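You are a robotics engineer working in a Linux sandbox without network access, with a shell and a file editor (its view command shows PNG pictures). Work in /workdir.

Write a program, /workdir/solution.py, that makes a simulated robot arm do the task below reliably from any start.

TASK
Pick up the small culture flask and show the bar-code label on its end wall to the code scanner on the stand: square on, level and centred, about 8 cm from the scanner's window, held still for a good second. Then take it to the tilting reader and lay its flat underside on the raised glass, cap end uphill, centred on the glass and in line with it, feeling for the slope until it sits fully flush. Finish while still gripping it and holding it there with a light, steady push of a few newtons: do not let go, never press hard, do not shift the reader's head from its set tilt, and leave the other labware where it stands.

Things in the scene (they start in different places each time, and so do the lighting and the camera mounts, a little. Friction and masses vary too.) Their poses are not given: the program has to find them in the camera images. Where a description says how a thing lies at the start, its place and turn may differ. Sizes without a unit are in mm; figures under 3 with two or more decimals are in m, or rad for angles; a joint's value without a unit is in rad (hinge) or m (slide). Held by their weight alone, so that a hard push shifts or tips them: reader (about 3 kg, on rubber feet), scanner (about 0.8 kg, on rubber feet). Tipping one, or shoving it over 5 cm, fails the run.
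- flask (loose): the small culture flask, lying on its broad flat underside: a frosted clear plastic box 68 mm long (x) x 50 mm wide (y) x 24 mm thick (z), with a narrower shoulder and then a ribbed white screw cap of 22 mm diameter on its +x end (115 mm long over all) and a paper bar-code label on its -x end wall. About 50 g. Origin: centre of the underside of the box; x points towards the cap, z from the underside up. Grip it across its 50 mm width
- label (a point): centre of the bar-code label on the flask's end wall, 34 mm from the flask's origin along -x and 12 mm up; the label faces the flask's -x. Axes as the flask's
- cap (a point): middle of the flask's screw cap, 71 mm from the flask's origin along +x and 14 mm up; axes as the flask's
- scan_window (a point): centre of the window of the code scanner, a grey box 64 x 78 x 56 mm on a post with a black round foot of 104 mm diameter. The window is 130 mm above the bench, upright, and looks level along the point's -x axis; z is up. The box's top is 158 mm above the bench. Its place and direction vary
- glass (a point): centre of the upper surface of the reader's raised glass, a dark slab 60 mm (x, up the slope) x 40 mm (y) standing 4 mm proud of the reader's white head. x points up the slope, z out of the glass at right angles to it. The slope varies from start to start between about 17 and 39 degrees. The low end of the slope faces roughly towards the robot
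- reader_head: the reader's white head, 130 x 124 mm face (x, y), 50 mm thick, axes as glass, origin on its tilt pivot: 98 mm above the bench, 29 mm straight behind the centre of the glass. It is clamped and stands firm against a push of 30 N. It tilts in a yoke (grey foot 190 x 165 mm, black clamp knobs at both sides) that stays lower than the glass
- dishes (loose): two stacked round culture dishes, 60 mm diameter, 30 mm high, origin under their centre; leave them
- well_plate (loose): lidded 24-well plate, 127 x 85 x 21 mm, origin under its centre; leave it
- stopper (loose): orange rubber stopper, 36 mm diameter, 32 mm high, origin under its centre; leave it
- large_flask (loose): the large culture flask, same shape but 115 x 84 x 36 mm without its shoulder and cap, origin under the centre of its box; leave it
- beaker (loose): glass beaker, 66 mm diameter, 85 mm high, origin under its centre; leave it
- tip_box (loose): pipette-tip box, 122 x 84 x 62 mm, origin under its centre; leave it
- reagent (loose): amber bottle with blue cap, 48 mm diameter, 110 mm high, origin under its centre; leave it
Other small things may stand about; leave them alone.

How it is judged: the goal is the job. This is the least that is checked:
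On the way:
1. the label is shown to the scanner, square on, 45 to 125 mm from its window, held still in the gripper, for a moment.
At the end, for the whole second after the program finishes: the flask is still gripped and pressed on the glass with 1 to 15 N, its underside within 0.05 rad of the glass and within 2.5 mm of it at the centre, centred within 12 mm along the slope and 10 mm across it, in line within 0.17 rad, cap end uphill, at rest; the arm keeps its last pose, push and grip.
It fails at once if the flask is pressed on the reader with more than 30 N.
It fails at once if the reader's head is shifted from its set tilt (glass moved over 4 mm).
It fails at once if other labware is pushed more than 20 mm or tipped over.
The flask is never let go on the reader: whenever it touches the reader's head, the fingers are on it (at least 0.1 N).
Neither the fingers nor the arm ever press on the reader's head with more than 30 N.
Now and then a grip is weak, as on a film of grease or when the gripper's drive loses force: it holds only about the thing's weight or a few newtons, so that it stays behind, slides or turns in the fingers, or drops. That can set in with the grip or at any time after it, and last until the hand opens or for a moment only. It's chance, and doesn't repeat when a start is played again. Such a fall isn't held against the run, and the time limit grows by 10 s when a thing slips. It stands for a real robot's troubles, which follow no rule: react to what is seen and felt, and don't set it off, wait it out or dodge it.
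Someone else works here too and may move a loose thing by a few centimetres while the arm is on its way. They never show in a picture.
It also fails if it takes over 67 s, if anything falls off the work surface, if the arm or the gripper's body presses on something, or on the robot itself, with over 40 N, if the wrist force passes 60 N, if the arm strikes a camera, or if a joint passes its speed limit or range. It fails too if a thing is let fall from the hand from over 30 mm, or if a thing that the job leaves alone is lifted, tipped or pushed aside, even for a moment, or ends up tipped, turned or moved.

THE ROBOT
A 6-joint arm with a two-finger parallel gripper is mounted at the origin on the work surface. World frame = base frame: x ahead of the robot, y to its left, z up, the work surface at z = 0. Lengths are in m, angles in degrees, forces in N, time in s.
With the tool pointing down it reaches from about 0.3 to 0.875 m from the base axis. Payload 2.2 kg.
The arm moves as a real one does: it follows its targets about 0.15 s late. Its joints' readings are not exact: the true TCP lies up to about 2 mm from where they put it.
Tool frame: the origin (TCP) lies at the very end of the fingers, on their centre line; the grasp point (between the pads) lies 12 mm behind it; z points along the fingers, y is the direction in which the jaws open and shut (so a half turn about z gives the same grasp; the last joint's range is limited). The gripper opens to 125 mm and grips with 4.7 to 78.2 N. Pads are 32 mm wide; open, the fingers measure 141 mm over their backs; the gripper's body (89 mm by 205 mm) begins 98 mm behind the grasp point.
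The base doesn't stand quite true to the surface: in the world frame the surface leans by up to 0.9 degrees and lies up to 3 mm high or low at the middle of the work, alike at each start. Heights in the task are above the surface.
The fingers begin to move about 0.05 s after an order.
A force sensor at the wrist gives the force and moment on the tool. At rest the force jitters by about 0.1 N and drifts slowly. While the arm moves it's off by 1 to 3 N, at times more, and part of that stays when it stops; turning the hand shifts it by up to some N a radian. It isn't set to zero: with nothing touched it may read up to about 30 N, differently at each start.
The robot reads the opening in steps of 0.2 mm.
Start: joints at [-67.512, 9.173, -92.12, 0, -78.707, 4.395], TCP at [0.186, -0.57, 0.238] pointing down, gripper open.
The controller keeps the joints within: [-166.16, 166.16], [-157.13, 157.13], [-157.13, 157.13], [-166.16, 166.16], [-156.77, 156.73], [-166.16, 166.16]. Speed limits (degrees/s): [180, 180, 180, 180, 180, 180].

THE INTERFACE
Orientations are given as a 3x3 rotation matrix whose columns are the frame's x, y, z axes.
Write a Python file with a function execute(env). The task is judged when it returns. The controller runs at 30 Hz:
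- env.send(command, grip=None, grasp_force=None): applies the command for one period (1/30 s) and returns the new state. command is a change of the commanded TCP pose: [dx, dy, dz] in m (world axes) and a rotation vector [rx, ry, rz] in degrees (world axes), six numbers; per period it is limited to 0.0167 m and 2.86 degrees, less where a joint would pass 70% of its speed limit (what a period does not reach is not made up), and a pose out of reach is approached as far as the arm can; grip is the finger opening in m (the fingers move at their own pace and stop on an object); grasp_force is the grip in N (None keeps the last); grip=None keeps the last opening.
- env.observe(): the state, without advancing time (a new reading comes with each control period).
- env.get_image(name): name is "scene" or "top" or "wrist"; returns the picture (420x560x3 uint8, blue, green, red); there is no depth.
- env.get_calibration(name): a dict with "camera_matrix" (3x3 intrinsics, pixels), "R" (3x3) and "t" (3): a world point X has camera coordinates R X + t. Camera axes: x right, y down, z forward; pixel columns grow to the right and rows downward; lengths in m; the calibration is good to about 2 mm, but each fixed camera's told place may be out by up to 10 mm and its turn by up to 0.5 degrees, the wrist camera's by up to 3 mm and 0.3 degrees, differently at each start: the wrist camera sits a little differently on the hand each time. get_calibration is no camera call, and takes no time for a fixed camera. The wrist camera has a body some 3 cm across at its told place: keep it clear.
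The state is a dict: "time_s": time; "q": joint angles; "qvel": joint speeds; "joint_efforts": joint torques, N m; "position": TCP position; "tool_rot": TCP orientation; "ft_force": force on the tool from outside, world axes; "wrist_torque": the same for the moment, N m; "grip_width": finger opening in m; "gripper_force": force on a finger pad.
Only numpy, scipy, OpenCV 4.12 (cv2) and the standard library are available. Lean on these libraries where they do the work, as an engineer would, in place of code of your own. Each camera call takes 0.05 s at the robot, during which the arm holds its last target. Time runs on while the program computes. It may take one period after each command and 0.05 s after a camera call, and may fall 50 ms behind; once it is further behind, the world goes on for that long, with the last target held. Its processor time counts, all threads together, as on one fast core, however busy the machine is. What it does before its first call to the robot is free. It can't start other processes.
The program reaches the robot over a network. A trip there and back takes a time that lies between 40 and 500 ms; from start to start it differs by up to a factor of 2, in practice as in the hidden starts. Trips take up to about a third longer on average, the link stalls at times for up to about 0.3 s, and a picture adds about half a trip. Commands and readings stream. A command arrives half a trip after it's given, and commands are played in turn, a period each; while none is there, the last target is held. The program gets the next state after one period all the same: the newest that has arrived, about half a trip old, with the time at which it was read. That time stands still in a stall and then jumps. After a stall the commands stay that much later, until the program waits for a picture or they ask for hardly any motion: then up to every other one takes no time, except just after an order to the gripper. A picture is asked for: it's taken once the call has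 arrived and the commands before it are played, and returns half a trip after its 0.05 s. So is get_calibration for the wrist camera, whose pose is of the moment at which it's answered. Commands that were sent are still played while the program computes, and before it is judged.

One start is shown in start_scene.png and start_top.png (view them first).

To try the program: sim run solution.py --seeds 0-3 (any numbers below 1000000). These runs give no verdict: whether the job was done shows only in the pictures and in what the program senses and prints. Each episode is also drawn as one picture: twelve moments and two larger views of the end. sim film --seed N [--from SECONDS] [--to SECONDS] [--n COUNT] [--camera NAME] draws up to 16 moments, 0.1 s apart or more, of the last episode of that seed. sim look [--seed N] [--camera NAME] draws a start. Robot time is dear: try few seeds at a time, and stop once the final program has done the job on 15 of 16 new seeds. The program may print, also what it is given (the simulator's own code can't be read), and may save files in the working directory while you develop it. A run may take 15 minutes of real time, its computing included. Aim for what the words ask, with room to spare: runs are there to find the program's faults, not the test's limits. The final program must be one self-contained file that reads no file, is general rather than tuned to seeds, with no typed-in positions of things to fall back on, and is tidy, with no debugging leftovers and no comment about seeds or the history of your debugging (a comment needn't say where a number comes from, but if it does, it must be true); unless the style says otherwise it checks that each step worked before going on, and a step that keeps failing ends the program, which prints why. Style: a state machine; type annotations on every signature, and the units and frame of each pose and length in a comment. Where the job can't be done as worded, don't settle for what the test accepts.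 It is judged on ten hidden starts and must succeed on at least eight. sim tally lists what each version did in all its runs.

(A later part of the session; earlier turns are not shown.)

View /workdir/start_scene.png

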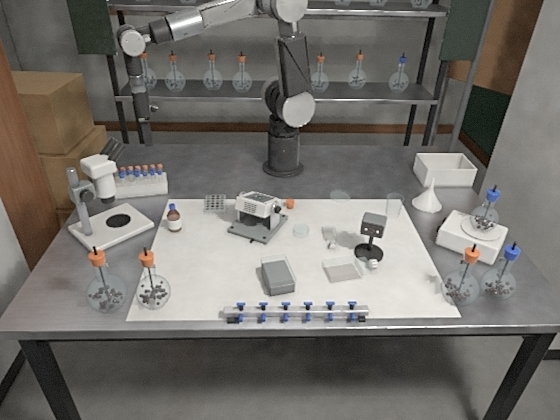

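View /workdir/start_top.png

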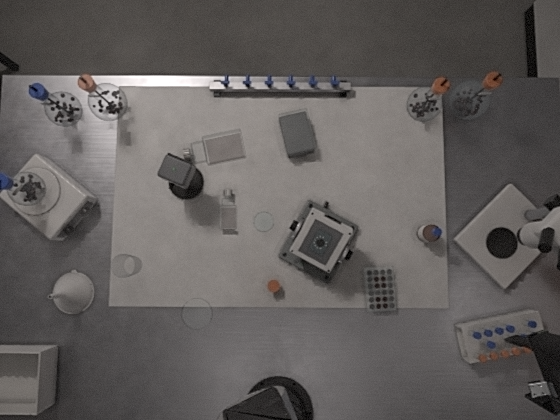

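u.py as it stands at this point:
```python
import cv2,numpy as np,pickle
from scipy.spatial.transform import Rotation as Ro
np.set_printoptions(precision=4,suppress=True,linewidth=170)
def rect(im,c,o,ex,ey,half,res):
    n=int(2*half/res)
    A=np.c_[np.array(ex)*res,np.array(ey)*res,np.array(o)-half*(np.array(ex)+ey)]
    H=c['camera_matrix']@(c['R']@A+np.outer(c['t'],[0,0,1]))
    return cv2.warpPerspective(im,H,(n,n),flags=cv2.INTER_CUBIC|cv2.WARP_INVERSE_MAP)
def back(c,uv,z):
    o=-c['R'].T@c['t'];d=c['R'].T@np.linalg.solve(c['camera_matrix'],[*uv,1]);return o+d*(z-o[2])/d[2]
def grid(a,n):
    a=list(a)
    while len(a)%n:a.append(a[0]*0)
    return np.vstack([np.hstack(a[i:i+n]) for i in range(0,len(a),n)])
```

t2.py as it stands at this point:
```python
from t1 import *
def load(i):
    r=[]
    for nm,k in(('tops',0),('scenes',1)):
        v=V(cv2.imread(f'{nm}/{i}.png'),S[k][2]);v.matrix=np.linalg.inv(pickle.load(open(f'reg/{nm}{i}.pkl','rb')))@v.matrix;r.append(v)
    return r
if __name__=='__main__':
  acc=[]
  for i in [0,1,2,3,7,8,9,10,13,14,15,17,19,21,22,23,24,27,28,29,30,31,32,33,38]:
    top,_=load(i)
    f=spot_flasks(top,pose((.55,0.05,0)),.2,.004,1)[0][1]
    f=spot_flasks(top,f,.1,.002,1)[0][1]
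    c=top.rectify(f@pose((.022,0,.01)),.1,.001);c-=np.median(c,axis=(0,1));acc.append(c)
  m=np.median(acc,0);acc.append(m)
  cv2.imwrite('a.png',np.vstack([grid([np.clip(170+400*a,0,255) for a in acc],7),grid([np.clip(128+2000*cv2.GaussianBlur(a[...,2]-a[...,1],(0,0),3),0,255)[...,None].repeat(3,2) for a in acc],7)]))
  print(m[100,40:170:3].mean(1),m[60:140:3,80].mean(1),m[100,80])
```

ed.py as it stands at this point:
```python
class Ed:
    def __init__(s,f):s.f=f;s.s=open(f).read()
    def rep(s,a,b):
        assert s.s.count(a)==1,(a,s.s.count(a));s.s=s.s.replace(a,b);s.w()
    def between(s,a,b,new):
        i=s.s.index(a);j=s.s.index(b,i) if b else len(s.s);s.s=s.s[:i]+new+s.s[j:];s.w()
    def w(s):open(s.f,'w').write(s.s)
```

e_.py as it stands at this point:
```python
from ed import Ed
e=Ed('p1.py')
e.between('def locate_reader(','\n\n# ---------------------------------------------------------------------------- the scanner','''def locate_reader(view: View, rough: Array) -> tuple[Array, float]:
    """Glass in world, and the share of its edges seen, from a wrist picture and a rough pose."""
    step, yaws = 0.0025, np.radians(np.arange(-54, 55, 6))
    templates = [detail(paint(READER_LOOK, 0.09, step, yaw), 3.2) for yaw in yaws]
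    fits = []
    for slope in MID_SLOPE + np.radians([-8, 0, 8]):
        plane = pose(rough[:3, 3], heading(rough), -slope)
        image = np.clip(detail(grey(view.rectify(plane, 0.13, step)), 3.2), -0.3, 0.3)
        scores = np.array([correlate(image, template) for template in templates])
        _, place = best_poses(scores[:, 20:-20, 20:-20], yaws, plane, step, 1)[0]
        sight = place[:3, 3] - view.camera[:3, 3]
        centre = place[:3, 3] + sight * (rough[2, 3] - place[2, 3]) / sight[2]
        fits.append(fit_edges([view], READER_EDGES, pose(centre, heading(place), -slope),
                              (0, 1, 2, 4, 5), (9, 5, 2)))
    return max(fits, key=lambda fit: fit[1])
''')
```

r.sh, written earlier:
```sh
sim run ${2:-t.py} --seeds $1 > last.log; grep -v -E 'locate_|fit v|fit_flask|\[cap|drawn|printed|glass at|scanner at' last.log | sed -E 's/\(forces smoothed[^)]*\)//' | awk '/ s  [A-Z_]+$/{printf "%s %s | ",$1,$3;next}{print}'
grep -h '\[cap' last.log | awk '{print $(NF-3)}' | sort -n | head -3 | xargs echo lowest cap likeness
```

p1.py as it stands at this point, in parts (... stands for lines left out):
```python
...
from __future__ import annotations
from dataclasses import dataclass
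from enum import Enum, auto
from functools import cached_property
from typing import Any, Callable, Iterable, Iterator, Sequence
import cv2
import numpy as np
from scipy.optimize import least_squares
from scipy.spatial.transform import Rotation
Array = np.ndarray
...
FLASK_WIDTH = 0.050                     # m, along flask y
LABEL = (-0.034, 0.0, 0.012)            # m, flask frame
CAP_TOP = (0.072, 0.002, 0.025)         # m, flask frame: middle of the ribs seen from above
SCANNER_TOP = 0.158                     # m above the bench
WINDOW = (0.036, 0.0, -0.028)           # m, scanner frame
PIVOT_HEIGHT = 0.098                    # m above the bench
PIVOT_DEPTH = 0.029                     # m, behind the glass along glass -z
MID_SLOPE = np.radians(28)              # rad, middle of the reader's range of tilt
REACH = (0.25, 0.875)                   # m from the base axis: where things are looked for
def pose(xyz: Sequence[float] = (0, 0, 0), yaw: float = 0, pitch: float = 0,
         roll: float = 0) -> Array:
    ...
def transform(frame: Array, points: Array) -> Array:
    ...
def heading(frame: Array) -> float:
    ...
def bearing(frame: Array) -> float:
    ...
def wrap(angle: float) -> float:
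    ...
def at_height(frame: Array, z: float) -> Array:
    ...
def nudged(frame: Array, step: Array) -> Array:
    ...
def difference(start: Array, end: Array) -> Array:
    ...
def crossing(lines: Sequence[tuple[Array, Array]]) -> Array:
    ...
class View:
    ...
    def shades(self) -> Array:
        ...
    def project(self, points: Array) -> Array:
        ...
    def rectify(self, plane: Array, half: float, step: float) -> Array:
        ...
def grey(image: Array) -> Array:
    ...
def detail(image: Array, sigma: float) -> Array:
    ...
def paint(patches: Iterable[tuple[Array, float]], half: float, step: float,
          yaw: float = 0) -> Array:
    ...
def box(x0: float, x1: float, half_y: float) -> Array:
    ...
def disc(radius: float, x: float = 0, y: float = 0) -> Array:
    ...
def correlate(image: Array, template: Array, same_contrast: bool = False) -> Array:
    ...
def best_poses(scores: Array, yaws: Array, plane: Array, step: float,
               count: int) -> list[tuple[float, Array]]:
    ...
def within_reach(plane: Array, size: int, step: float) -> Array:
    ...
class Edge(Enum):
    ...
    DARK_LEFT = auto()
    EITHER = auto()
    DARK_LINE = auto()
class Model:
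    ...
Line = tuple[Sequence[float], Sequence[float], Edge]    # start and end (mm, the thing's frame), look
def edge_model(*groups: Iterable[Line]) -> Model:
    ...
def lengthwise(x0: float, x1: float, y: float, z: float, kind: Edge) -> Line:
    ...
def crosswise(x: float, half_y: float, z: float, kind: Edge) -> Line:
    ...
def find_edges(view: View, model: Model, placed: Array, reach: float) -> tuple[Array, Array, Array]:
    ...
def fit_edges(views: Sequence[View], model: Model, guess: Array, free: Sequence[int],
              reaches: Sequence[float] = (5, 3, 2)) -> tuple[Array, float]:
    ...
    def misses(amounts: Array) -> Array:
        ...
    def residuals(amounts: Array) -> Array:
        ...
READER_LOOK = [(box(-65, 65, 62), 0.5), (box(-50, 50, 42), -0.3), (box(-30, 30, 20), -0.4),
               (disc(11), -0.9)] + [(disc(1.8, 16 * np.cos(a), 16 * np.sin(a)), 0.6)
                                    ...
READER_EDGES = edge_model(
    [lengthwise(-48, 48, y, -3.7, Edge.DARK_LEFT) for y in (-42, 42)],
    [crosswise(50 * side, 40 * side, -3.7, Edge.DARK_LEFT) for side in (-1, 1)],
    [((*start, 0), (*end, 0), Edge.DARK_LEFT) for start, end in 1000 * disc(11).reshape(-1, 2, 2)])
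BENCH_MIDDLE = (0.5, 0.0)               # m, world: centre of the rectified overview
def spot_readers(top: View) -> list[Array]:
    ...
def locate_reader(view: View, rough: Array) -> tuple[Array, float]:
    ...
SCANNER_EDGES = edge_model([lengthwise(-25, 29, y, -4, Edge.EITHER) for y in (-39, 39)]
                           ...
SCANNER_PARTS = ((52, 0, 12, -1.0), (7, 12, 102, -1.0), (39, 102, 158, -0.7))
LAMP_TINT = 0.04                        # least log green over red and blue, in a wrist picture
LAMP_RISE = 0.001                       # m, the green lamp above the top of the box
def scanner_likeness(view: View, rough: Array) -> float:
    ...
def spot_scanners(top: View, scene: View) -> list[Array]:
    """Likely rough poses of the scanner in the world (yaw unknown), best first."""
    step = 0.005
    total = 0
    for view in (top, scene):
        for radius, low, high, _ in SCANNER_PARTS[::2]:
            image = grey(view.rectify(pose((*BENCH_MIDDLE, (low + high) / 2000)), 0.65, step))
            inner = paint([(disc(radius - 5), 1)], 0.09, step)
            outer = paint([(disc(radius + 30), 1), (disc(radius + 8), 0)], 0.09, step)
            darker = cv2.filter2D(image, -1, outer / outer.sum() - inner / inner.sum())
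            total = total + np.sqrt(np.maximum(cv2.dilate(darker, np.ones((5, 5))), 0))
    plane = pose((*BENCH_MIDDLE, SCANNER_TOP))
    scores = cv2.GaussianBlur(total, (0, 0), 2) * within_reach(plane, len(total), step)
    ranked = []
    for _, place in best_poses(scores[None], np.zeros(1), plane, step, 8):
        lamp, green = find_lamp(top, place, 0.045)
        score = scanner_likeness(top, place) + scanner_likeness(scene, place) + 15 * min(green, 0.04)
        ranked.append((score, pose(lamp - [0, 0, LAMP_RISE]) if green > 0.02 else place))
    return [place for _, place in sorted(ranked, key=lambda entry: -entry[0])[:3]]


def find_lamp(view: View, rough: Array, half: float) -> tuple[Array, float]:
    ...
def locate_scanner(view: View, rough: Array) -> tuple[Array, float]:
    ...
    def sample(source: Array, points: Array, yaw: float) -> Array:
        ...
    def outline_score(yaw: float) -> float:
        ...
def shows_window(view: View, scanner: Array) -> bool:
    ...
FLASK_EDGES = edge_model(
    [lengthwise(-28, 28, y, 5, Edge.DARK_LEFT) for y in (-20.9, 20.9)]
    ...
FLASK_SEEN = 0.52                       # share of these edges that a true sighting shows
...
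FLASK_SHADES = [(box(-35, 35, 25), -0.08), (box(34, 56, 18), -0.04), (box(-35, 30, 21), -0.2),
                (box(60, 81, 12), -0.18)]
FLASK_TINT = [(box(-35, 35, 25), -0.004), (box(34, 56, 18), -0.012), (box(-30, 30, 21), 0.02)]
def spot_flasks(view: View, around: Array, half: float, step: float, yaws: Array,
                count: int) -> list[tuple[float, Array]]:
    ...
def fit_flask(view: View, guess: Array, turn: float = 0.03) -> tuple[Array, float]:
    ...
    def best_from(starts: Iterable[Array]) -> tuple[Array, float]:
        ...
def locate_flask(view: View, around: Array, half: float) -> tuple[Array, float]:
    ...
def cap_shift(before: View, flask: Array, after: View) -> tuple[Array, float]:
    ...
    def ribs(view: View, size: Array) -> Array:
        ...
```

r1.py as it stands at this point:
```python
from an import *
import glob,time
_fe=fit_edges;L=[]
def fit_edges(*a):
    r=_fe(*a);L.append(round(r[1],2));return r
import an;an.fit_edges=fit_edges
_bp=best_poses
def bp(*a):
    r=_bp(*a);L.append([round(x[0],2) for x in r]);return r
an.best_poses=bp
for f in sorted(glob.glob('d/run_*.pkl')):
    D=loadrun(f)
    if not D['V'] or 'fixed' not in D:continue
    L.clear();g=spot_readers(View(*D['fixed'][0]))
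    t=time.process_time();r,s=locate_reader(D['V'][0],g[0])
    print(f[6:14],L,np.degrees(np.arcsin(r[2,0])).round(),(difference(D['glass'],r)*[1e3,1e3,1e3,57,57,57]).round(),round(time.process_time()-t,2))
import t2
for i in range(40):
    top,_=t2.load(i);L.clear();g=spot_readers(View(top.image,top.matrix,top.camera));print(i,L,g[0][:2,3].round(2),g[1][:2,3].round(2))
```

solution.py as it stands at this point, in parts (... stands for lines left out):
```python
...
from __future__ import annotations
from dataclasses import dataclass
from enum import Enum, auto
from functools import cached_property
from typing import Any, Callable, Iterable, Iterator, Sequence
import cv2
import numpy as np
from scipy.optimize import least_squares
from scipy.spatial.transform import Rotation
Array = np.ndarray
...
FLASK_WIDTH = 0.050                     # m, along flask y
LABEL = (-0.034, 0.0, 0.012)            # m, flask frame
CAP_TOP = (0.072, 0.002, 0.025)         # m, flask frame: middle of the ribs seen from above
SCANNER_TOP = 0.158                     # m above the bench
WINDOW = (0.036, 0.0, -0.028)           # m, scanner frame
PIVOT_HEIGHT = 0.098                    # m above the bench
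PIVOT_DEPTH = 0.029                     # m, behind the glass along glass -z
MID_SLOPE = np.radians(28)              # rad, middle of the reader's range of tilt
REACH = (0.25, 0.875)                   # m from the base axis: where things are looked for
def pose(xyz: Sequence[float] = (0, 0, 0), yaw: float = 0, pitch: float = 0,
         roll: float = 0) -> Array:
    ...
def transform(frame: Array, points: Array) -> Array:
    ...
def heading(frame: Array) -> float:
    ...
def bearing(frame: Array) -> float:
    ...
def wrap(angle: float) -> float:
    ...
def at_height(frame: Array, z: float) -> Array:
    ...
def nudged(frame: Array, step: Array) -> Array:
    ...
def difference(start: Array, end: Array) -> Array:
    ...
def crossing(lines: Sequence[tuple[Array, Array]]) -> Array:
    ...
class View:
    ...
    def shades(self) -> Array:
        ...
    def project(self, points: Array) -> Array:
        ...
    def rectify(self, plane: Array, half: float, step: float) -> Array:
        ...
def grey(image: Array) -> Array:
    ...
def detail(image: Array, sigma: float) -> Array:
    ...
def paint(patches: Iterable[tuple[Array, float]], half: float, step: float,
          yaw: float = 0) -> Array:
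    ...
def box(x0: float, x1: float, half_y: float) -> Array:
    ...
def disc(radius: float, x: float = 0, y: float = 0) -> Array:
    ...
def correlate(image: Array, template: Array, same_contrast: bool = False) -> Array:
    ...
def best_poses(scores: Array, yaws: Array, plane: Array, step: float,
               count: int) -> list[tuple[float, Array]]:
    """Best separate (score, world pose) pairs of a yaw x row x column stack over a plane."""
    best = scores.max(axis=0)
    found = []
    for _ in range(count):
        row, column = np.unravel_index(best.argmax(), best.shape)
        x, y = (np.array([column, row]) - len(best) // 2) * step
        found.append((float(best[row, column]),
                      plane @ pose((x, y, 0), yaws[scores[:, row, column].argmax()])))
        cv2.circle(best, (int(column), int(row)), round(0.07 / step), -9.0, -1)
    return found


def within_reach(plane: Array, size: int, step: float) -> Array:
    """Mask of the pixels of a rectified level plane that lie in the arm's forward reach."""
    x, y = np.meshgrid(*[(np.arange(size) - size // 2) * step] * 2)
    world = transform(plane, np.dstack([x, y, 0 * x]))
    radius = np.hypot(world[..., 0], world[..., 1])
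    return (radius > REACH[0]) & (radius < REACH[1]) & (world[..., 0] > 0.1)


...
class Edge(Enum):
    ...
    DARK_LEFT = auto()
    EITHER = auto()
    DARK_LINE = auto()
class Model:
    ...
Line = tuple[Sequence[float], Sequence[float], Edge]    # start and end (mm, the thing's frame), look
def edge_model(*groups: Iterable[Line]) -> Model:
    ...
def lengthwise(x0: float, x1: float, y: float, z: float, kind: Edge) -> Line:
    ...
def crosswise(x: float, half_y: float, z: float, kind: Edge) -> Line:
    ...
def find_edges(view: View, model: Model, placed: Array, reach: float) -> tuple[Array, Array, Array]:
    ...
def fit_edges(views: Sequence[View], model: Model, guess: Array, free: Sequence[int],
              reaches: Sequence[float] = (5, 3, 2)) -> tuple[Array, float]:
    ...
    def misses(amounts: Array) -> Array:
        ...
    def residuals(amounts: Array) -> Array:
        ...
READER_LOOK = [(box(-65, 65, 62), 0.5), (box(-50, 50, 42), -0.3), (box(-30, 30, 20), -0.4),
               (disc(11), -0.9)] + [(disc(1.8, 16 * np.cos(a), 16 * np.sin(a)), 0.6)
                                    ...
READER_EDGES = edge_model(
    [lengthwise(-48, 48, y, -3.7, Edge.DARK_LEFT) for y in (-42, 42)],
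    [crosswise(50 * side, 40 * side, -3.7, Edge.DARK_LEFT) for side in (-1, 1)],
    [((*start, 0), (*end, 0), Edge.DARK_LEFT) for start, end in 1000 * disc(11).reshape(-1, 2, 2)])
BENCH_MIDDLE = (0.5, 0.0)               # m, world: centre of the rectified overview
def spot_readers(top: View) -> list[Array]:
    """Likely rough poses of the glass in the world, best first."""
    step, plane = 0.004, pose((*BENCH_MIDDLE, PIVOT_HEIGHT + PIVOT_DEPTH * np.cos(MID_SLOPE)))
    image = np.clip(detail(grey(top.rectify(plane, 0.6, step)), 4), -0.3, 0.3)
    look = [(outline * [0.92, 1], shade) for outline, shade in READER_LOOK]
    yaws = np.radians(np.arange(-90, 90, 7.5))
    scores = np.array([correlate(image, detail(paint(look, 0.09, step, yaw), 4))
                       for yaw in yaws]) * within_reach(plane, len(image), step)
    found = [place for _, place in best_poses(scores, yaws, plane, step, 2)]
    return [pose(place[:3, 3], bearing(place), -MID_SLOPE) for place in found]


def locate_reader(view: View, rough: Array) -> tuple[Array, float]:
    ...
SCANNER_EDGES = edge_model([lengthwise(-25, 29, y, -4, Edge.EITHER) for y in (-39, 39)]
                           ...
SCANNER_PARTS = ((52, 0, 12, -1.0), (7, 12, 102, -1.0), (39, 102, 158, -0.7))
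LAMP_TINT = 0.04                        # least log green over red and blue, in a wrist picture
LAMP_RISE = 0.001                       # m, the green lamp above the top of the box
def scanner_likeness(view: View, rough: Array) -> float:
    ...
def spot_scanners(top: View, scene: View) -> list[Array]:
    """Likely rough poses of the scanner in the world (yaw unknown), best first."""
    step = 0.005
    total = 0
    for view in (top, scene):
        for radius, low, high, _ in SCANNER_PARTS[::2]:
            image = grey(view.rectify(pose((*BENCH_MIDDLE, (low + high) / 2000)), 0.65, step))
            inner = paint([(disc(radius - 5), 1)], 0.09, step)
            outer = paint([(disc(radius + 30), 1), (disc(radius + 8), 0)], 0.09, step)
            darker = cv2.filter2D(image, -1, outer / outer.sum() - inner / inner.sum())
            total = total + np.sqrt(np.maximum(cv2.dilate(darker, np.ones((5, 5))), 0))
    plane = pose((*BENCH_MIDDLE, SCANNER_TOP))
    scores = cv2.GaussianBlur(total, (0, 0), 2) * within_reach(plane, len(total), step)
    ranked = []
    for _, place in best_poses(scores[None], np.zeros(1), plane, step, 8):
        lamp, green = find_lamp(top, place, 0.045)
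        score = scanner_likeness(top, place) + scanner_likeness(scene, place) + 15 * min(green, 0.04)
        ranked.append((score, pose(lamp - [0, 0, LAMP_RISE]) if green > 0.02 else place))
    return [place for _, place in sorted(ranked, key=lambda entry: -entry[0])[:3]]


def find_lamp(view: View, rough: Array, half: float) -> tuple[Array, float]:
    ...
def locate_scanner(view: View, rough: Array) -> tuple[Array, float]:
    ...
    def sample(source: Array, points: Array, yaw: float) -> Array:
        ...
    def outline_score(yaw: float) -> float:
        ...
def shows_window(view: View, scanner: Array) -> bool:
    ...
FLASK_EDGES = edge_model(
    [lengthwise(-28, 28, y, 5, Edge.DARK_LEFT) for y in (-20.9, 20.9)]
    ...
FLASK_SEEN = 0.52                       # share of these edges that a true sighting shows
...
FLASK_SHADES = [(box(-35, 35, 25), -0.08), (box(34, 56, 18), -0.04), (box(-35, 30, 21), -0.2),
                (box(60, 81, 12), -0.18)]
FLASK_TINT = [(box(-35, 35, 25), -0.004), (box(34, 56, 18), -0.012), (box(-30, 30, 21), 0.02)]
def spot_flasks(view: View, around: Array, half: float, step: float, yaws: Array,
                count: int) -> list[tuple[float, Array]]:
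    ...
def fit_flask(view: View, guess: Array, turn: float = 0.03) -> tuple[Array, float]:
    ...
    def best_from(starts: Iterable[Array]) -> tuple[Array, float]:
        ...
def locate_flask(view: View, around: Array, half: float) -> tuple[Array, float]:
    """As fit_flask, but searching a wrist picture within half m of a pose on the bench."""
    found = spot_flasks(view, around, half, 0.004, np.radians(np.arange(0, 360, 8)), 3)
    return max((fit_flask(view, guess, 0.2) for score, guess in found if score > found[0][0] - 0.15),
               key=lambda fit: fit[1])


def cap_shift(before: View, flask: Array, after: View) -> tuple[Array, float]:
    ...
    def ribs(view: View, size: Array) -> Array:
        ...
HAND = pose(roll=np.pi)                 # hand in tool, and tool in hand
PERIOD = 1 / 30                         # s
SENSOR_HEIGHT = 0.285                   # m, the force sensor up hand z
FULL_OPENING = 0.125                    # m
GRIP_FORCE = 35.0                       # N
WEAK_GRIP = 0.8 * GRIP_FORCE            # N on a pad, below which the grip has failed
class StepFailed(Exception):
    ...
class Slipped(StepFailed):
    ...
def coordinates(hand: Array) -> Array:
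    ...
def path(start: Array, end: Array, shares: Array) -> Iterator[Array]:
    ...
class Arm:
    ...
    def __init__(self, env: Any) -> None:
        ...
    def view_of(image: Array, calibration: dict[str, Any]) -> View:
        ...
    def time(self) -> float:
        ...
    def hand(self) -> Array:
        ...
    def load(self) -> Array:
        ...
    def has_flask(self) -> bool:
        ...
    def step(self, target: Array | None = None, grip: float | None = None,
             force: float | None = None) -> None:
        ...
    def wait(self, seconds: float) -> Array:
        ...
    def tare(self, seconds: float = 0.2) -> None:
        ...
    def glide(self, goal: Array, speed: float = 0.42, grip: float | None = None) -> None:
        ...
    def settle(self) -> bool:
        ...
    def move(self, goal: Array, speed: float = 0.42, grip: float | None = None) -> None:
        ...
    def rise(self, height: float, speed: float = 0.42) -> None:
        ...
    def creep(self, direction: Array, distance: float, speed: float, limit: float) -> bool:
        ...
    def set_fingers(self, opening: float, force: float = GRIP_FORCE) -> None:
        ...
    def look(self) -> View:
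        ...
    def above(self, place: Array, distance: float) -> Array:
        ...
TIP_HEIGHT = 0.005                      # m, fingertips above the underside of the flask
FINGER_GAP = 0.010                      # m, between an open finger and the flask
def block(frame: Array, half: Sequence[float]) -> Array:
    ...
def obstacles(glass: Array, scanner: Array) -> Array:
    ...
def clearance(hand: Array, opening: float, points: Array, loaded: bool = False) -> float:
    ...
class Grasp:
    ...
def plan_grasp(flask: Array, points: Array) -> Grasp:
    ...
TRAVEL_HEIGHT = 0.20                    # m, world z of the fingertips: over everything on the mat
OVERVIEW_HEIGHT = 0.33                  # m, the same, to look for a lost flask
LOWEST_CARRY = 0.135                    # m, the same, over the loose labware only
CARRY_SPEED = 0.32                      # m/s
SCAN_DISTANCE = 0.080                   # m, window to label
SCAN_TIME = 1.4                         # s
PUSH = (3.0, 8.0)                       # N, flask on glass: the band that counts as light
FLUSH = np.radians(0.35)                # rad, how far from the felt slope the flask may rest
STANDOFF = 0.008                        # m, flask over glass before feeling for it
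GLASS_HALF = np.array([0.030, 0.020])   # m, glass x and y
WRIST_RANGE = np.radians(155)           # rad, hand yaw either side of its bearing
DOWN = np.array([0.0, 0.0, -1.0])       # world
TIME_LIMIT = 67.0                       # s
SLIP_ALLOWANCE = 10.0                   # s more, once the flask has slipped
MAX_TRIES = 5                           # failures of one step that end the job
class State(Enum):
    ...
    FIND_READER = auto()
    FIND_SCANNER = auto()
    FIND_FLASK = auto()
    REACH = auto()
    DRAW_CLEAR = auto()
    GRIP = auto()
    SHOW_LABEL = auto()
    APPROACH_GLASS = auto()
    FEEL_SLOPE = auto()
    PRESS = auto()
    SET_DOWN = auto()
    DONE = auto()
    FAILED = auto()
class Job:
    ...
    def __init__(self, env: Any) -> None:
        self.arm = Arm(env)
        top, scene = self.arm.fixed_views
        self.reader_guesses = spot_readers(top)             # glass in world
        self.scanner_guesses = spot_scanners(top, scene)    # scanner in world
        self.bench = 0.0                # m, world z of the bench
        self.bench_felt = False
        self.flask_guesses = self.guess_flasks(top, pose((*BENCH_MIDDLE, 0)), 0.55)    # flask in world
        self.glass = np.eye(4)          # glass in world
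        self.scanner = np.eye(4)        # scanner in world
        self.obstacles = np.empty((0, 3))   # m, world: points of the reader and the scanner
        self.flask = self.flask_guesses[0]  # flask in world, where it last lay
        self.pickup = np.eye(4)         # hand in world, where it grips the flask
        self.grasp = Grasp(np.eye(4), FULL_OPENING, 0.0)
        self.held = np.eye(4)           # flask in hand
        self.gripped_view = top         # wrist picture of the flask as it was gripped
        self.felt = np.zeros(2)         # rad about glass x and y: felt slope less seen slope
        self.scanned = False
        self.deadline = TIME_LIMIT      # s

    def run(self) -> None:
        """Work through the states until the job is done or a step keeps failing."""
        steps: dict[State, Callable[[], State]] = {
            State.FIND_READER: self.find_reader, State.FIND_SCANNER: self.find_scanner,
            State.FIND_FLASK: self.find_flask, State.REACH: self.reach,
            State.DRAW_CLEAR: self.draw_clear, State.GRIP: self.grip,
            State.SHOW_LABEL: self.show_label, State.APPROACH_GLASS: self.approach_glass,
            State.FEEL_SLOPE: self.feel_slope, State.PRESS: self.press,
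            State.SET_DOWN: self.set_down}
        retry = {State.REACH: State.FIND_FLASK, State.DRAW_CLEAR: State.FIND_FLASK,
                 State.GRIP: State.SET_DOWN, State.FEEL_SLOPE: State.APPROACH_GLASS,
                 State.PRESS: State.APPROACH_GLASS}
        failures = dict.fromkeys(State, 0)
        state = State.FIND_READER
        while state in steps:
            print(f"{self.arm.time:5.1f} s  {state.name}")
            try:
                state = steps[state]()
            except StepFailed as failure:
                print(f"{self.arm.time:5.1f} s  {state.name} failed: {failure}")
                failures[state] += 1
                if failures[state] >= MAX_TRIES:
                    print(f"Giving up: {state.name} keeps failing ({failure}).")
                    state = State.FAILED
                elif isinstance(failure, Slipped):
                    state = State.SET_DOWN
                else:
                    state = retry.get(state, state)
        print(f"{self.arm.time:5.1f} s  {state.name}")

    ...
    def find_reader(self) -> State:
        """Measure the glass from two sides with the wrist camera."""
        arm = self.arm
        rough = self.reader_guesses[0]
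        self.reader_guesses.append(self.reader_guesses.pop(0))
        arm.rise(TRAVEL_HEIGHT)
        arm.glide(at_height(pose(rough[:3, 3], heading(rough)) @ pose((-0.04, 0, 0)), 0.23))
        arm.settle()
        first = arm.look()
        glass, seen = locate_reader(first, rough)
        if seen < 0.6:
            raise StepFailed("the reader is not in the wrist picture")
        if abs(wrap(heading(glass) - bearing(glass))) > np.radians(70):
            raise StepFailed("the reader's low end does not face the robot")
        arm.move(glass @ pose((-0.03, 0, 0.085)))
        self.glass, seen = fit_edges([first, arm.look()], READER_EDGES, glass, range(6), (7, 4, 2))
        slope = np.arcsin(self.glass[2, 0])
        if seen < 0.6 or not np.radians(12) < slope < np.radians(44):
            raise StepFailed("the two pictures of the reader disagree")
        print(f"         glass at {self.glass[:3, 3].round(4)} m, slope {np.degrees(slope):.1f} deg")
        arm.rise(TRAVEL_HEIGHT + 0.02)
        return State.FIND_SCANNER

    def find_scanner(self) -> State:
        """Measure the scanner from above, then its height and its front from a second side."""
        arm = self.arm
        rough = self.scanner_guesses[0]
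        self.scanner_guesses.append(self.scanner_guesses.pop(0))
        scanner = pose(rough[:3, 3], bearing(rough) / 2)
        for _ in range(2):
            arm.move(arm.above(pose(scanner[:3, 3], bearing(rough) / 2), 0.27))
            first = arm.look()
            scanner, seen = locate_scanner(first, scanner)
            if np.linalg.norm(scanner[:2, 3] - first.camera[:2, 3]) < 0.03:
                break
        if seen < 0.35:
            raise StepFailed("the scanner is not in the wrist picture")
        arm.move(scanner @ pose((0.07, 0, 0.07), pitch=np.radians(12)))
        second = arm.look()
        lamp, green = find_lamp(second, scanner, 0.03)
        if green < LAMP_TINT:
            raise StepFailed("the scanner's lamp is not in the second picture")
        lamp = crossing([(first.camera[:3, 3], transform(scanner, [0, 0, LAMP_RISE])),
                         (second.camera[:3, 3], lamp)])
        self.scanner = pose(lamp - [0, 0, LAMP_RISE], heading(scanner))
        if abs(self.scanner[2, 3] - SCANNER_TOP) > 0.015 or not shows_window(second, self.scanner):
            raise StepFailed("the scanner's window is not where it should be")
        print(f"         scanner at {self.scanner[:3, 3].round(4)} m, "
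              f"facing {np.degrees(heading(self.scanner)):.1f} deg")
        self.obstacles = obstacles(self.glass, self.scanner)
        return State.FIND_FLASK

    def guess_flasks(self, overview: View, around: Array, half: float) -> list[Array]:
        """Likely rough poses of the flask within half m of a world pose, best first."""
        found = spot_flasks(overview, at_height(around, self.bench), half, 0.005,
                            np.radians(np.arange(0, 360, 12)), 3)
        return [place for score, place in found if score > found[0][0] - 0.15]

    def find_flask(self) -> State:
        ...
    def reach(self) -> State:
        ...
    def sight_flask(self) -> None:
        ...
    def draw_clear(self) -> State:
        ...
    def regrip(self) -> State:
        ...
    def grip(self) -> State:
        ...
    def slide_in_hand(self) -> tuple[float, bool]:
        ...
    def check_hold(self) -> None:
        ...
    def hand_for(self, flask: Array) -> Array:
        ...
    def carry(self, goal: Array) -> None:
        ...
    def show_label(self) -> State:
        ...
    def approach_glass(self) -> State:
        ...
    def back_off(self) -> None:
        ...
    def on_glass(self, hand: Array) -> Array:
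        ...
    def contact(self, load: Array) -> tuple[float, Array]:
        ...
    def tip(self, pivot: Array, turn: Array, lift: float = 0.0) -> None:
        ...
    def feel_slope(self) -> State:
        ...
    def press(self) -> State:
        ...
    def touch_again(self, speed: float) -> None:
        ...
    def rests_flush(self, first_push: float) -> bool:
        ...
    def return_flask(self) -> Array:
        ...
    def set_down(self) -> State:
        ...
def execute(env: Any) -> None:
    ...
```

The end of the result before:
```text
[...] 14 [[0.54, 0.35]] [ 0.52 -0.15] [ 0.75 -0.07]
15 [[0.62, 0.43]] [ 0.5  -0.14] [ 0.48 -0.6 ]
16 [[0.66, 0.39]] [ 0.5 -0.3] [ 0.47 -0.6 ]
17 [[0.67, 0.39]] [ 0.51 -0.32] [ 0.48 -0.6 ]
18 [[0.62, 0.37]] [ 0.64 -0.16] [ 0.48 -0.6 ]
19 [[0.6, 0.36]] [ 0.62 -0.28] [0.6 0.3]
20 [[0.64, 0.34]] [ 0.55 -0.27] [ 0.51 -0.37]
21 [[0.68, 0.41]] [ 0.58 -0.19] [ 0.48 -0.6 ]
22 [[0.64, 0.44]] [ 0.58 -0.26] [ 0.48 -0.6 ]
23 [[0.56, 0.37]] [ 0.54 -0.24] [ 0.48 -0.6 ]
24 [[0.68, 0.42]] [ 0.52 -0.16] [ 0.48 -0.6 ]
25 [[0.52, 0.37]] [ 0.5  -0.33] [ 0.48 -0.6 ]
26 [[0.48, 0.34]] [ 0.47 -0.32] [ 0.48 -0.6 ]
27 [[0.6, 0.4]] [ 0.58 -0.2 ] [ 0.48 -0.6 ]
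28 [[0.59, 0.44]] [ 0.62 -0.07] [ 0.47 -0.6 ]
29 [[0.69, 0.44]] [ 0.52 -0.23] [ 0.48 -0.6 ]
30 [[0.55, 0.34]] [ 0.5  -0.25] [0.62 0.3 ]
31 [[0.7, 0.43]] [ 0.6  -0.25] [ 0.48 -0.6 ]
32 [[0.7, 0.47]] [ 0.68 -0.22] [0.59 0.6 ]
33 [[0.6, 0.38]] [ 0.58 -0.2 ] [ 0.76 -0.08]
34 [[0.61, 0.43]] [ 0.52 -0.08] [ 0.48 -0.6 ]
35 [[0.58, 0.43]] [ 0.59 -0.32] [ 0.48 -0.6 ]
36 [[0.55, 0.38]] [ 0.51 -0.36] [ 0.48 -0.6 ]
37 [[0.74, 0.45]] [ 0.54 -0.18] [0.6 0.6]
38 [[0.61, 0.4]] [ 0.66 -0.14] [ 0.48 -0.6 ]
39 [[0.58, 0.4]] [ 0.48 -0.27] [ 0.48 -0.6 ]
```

```bash
cd /workdir; cat > r2.py <<'EOF'
from u import *
src=open('p1.py').read().replace("return [place for _, place in sorted(ranked, key=lambda entry: -entry[0])[:3]]","return sorted(ranked, key=lambda entry: -entry[0])[:3]")
import t2,glob
exec(src)
for i in range(40):
    a,b=t2.load(i);g=spot_scanners(*[View(v.image,v.matrix,v.camera) for v in(a,b)]);print(i,[(round(float(s),2),p[:2,3].round(2).tolist()) for s,p in g])
for f in sorted(glob.glob('d/run_*.pkl'))[-18:]:
    D=pickle.load(open(f,'rb'))
    g=spot_scanners(*[View(*v) for v in D['fixed']]);print(f[6:14],D['scanner'][:2,3].round(2),[(round(float(s),2),p[:2,3].round(2).tolist()) for s,p in g])
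EOF
python3 r2.py
```

```text
0 [(2.0, [0.57, 0.3]), (0.82, [0.47, -0.62]), (0.81, [0.38, -0.24])]
1 [(1.59, [0.53, 0.48]), (1.58, [0.53, 0.48]), (1.3, [0.27, 0.07])]
2 [(1.8, [0.56, 0.41]), (1.03, [0.28, 0.03]), (0.86, [0.48, -0.62])]
3 [(1.99, [0.54, 0.39]), (1.13, [0.27, 0.05]), (0.87, [0.42, -0.35])]
4 [(2.05, [0.54, 0.38]), (1.21, [0.27, 0.07]), (1.0, [0.47, -0.62])]
5 [(1.97, [0.59, 0.31]), (1.11, [0.28, 0.03]), (0.91, [0.48, -0.62])]
6 [(2.06, [0.56, 0.39]), (1.05, [0.46, -0.62]), (0.76, [0.6, -0.16])]
7 [(1.83, [0.56, 0.43]), (0.84, [0.48, -0.62]), (0.68, [0.76, -0.09])]
8 [(1.95, [0.58, 0.29]), (1.11, [0.5, -0.61]), (1.09, [0.31, 0.04])]
9 [(1.65, [0.57, 0.46]), (1.64, [0.57, 0.46]), (1.01, [0.28, 0.04])]
10 [(1.91, [0.59, 0.39]), (1.33, [0.29, 0.09]), (1.08, [0.47, -0.62])]
11 [(2.13, [0.54, 0.29]), (1.16, [0.27, 0.08]), (1.04, [0.47, -0.67])]
12 [(2.16, [0.57, 0.34]), (1.18, [0.48, -0.65]), (0.97, [0.78, -0.08])]
13 [(1.68, [0.52, 0.38]), (1.0, [0.47, -0.62]), (0.92, [0.53, -0.18])]
14 [(1.3, [0.5, 0.5]), (1.07, [0.47, -0.62]), (0.99, [0.46, -0.1])]
15 [(2.04, [0.51, 0.38]), (0.96, [0.46, -0.63]), (0.75, [0.8, -0.06])]
16 [(1.8, [0.56, 0.44]), (1.07, [0.48, -0.64]), (0.69, [0.57, -0.24])]
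17 [(1.99, [0.54, 0.35]), (0.96, [0.28, 0.03]), (0.89, [0.47, -0.62])]
18 [(2.08, [0.61, 0.36]), (1.05, [0.28, 0.07]), (1.01, [0.47, -0.62])]
19 [(2.18, [0.62, 0.32]), (1.01, [0.48, -0.65]), (0.92, [0.82, -0.08])]
20 [(2.07, [0.49, 0.34]), (1.03, [0.24, -0.53]), (1.0, [0.28, 0.05])]
21 [(1.95, [0.66, 0.33]), (1.14, [0.57, 0.32]), (0.9, [0.47, -0.62])]
22 [(1.95, [0.57, 0.37]), (0.89, [0.47, -0.62]), (0.71, [0.8, -0.1])]
23 [(2.01, [0.63, 0.27]), (1.14, [0.55, 0.33]), (1.14, [0.47, -0.67])]
24 [(1.58, [0.55, 0.45]), (1.27, [0.55, 0.45]), (1.0, [0.28, 0.05])]
25 [(1.67, [0.56, 0.38]), (0.94, [0.46, -0.64]), (0.77, [0.4, -0.29])]
26 [(2.04, [0.51, 0.32]), (0.86, [0.28, 0.05]), (0.81, [0.48, -0.62])]
27 [(2.05, [0.53, 0.36]), (0.84, [0.47, -0.62]), (0.79, [0.62, -0.23])]
28 [(2.07, [0.57, 0.37]), (0.96, [0.46, -0.64]), (0.86, [0.57, 0.02])]
29 [(1.96, [0.46, 0.33]), (1.09, [0.27, 0.05]), (0.93, [0.48, -0.29])]
30 [(2.16, [0.65, 0.34]), (1.05, [0.48, -0.64]), (0.73, [0.77, 0.3])]
31 [(2.05, [0.46, 0.33]), (1.33, [0.28, 0.07]), (0.86, [0.6, -0.26])]
32 [(1.82, [0.59, 0.39]), (0.95, [0.28, 0.05]), (0.88, [0.68, -0.24])]
33 [(2.04, [0.57, 0.33]), (1.56, [0.28, 0.1]), (1.06, [0.72, -0.09])]
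34 [(1.98, [0.52, 0.45]), (0.97, [0.74, -0.06]), (0.86, [0.46, -0.63])]
35 [(2.03, [0.54, 0.31]), (0.97, [0.32, 0.1]), (0.92, [0.47, -0.62])]
36 [(1.94, [0.51, 0.27]), (0.83, [0.48, -0.62]), (0.68, [0.67, 0.26])]
37 [(1.78, [0.51, 0.38]), (1.12, [0.28, 0.04]), (0.75, [0.54, -0.49])]
38 [(2.01, [0.47, 0.4]), (0.9, [0.47, -0.63]), (0.82, [0.62, -0.06])]
39 [(2.1, [0.62, 0.32]), (1.3, [0.47, -0.67]), (0.78, [0.46, -0.28])]
20082672 [0.55 0.38] [(2.06, [0.55, 0.38]), (0.89, [0.49, -0.63]), (0.81, [0.25, -0.58])]
20085428 [0.54 0.43] [(1.84, [0.54, 0.43]), (0.78, [0.76, -0.09]), (0.74, [0.48, -0.62])]
20088181 [0.53 0.38] [(2.11, [0.53, 0.37]), (1.18, [0.26, 0.06]), (0.96, [0.46, -0.62])]
20251953 [0.58 0.29] [(1.98, [0.58, 0.29]), (0.95, [0.63, -0.3]), (0.93, [0.54, -0.21])]
20255834 [0.58 0.39] [(1.9, [0.59, 0.39]), (1.23, [0.29, 0.07]), (1.0, [0.49, -0.62])]
20256843 [0.56 0.46] [(1.66, [0.57, 0.47]), (0.96, [0.28, 0.04]), (0.89, [0.49, -0.62])]
20272923 [0.53 0.28] [(2.17, [0.52, 0.28]), (1.15, [0.27, 0.06]), (1.0, [0.44, 0.28])]
20341391 [0.51 0.37] [(1.55, [0.52, 0.38]), (0.99, [0.48, -0.62]), (0.92, [0.54, -0.18])]
20341756 [0.56 0.35] [(2.19, [0.56, 0.35]), (1.08, [0.5, -0.65]), (0.75, [0.36, -0.24])]
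20361541 [0.49 0.5 ] [(1.33, [0.49, 0.51]), (1.14, [0.46, -0.09]), (1.09, [0.49, 0.51])]
20374674 [0.5  0.38] [(2.09, [0.5, 0.38]), (0.95, [0.48, -0.64]), (0.8, [0.5, -0.15])]
20579564 [0.56 0.29] [(2.0, [0.57, 0.3]), (0.82, [0.37, -0.24]), (0.81, [0.8, -0.14])]
20590895 [0.54 0.4 ] [(2.02, [0.54, 0.39]), (0.7, [0.72, 0.31]), (0.7, [0.61, -0.36])]
20609497 [0.54 0.43] [(1.84, [0.54, 0.43]), (0.78, [0.76, -0.09]), (0.74, [0.48, -0.62])]
20802876 [0.56 0.29] [(2.0, [0.57, 0.3]), (0.82, [0.37, -0.24]), (0.81, [0.8, -0.14])]
20814979 [0.54 0.43] [(1.84, [0.54, 0.43]), (0.78, [0.76, -0.09]), (0.74, [0.48, -0.62])]
20815220 [0.54 0.4 ] [(2.02, [0.54, 0.39]), (0.7, [0.72, 0.31]), (0.7, [0.61, -0.36])]
21068603 [0. 0.] [(1.92, [0.57, 0.31]), (1.22, [0.49, -0.62]), (0.77, [0.58, -0.35])]
```

```bash
cd /workdir; cat > e_.py <<'EOF'
from ed import Ed
e=Ed('p1.py')
e.rep('''def within_reach(''','''def contenders(found: Iterable[tuple[float, Array]], margin: float) -> list[Array]:
    """Of (score, world pose) pairs, the poses that score within margin of the best, best first."""
    ranked = sorted(found, key=lambda entry: -entry[0])
    return [place for score, place in ranked if score > ranked[0][0] - margin]


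def within_reach(''')
e.rep("found = [place for _, place in best_poses(scores, yaws, plane, step, 2)]","found = contenders(best_poses(scores, yaws, plane, step, 2), 0.08)")
e.rep("    return [place for _, place in sorted(ranked, key=lambda entry: -entry[0])[:3]]","    return contenders(found, 0.15)")
e.rep("    ranked = []\n","    found = []\n");e.rep("ranked.append((score","found.append((score")
e.rep('''    return max((fit_flask(view, guess, 0.2) for score, guess in found if score > found[0][0] - 0.15),
               key=lambda fit: fit[1])''','''    return max((fit_flask(view, guess, 0.2) for guess in contenders(found, 0.15)),
               key=lambda fit: fit[1])''')
e=Ed('p2.py')
e.rep("return [place for score, place in found if score > found[0][0] - 0.15]","return contenders(found, 0.15)")
e.rep("        failures = dict.fromkeys(State, 0)\n","")
e.rep("                failures[state] += 1\n                if failures[state]","                self.failures[state] += 1\n                if self.failures[state]")
e.rep("        self.scanned = False\n","        self.scanned = False\n        self.failures = dict.fromkeys(State, 0)\n")
e.rep('''        arm.glide(at_height(pose(rough[:3, 3], heading(rough)) @ pose((-0.04, 0, 0)), 0.23))
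''','''        back = 0.04 + 0.025 * self.failures[State.FIND_READER]      # m: a new viewpoint each try
        arm.glide(at_height(pose(rough[:3, 3], heading(rough)) @ pose((-back, 0, 0)), 0.23))
''')
e.rep('''        scanner = pose(rough[:3, 3], bearing(rough) / 2)
''','''        yaw = bearing(rough) / 2 - 0.25 * self.failures[State.FIND_SCANNER]    # a new view each try
        scanner = pose(rough[:3, 3], yaw)
''')
e.rep("arm.above(pose(scanner[:3, 3], bearing(rough) / 2), 0.27)","arm.above(pose(scanner[:3, 3], yaw), 0.27)")
EOF
python3 e_.py; cat p1.py p2.py > solution.py; cat p1.py p2.py dev.py > t.py; cat t.py inj.py > ti.py; bash r.sh 104-109 solution.py
```

```text
seed 104: ran (40.13 s, 0.68 s of it while the program computed)
  peaks : {'wrist_N': 10.01, 'joint_speed': 0.61}
0.4 FIND_READER | 6.8 FIND_SCANNER | 10.9 FIND_FLASK | 12.8 REACH | 19.8 GRIP | 21.6 SHOW_LABEL | 25.8 APPROACH_GLASS | 29.2 FEEL_SLOPE | 33.6 PRESS |              push 3.8 N at [ 26. -22.] mm; felt slope [ 0.4  -0.17] deg from the seen one
38.7 DONE | seed 105: ran (39.19 s, 0.55 s of it while the program computed)
  peaks : {'wrist_N': 8.61, 'joint_speed': 0.48}; upsets: ['flask was moved 29 mm at 13.0 s']
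0.4 FIND_READER | 6.5 FIND_SCANNER | 11.7 FIND_FLASK | 13.7 REACH | 21.0 GRIP | 23.0 SHOW_LABEL | 27.4 APPROACH_GLASS | 31.9 FEEL_SLOPE | 36.5 PRESS |              push 6.9 N at [ 19. -11.] mm; felt slope [ 0.94 -0.46] deg from the seen one
37.8 DONE | seed 106: ran (40.69 s, 0.57 s of it while the program computed)
  peaks : {'wrist_N': 9.67, 'joint_speed': 0.51}
0.6 FIND_READER | 6.6 FIND_SCANNER | 11.3 FIND_FLASK | 13.6 REACH | 20.8 GRIP | 22.9 SHOW_LABEL | 27.0 APPROACH_GLASS | 31.4 FEEL_SLOPE | 35.6 PRESS |              push 6.9 N at [32. 19.] mm; felt slope [ 0.19 -0.23] deg from the seen one
39.2 DONE | seed 107: ran (38.0 s, 0.66 s of it while the program computed)
  peaks : {'wrist_N': 9.43, 'joint_speed': 0.48}
0.4 FIND_READER | 6.1 FIND_SCANNER | 10.2 FIND_FLASK | 12.1 REACH | 18.6 GRIP | 20.5 SHOW_LABEL | 24.8 APPROACH_GLASS | 28.4 FEEL_SLOPE | 32.9 PRESS |              push 7.2 N at [-14. -13.] mm; felt slope [0.31 0.03] deg from the seen one
36.6 DONE | seed 108: ran (36.98 s, 0.68 s of it while the program computed)
  peaks : {'wrist_N': 12.21, 'joint_speed': 0.48}; upsets: ['flask was moved 27 mm at 6.8 s']
0.5 FIND_READER | 5.7 FIND_SCANNER | 10.4 FIND_FLASK | 12.4 REACH | 19.3 GRIP | 21.1 SHOW_LABEL | 25.6 APPROACH_GLASS | 29.9 FEEL_SLOPE | 34.3 PRESS |              push 7.5 N at [-15.  -9.] mm; felt slope [0.25 0.03] deg from the seen one
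35.6 DONE | seed 109: ran (39.02 s, 0.66 s of it while the program computed)
  peaks : {'wrist_N': 9.03, 'joint_speed': 0.49}
0.4 FIND_READER | 5.8 FIND_SCANNER | 9.8 FIND_FLASK | 11.4 REACH | 17.6 DRAW_CLEAR | 21.4 GRIP | 22.9 SHOW_LABEL | 27.4 APPROACH_GLASS | 31.7 FEEL_SLOPE | 34.3 PRESS |              push 3.5 N at [30.  7.] mm; felt slope [ 0.1  -0.17] deg from the seen one
37.6 DONE | 6 run
lowest cap likeness
```

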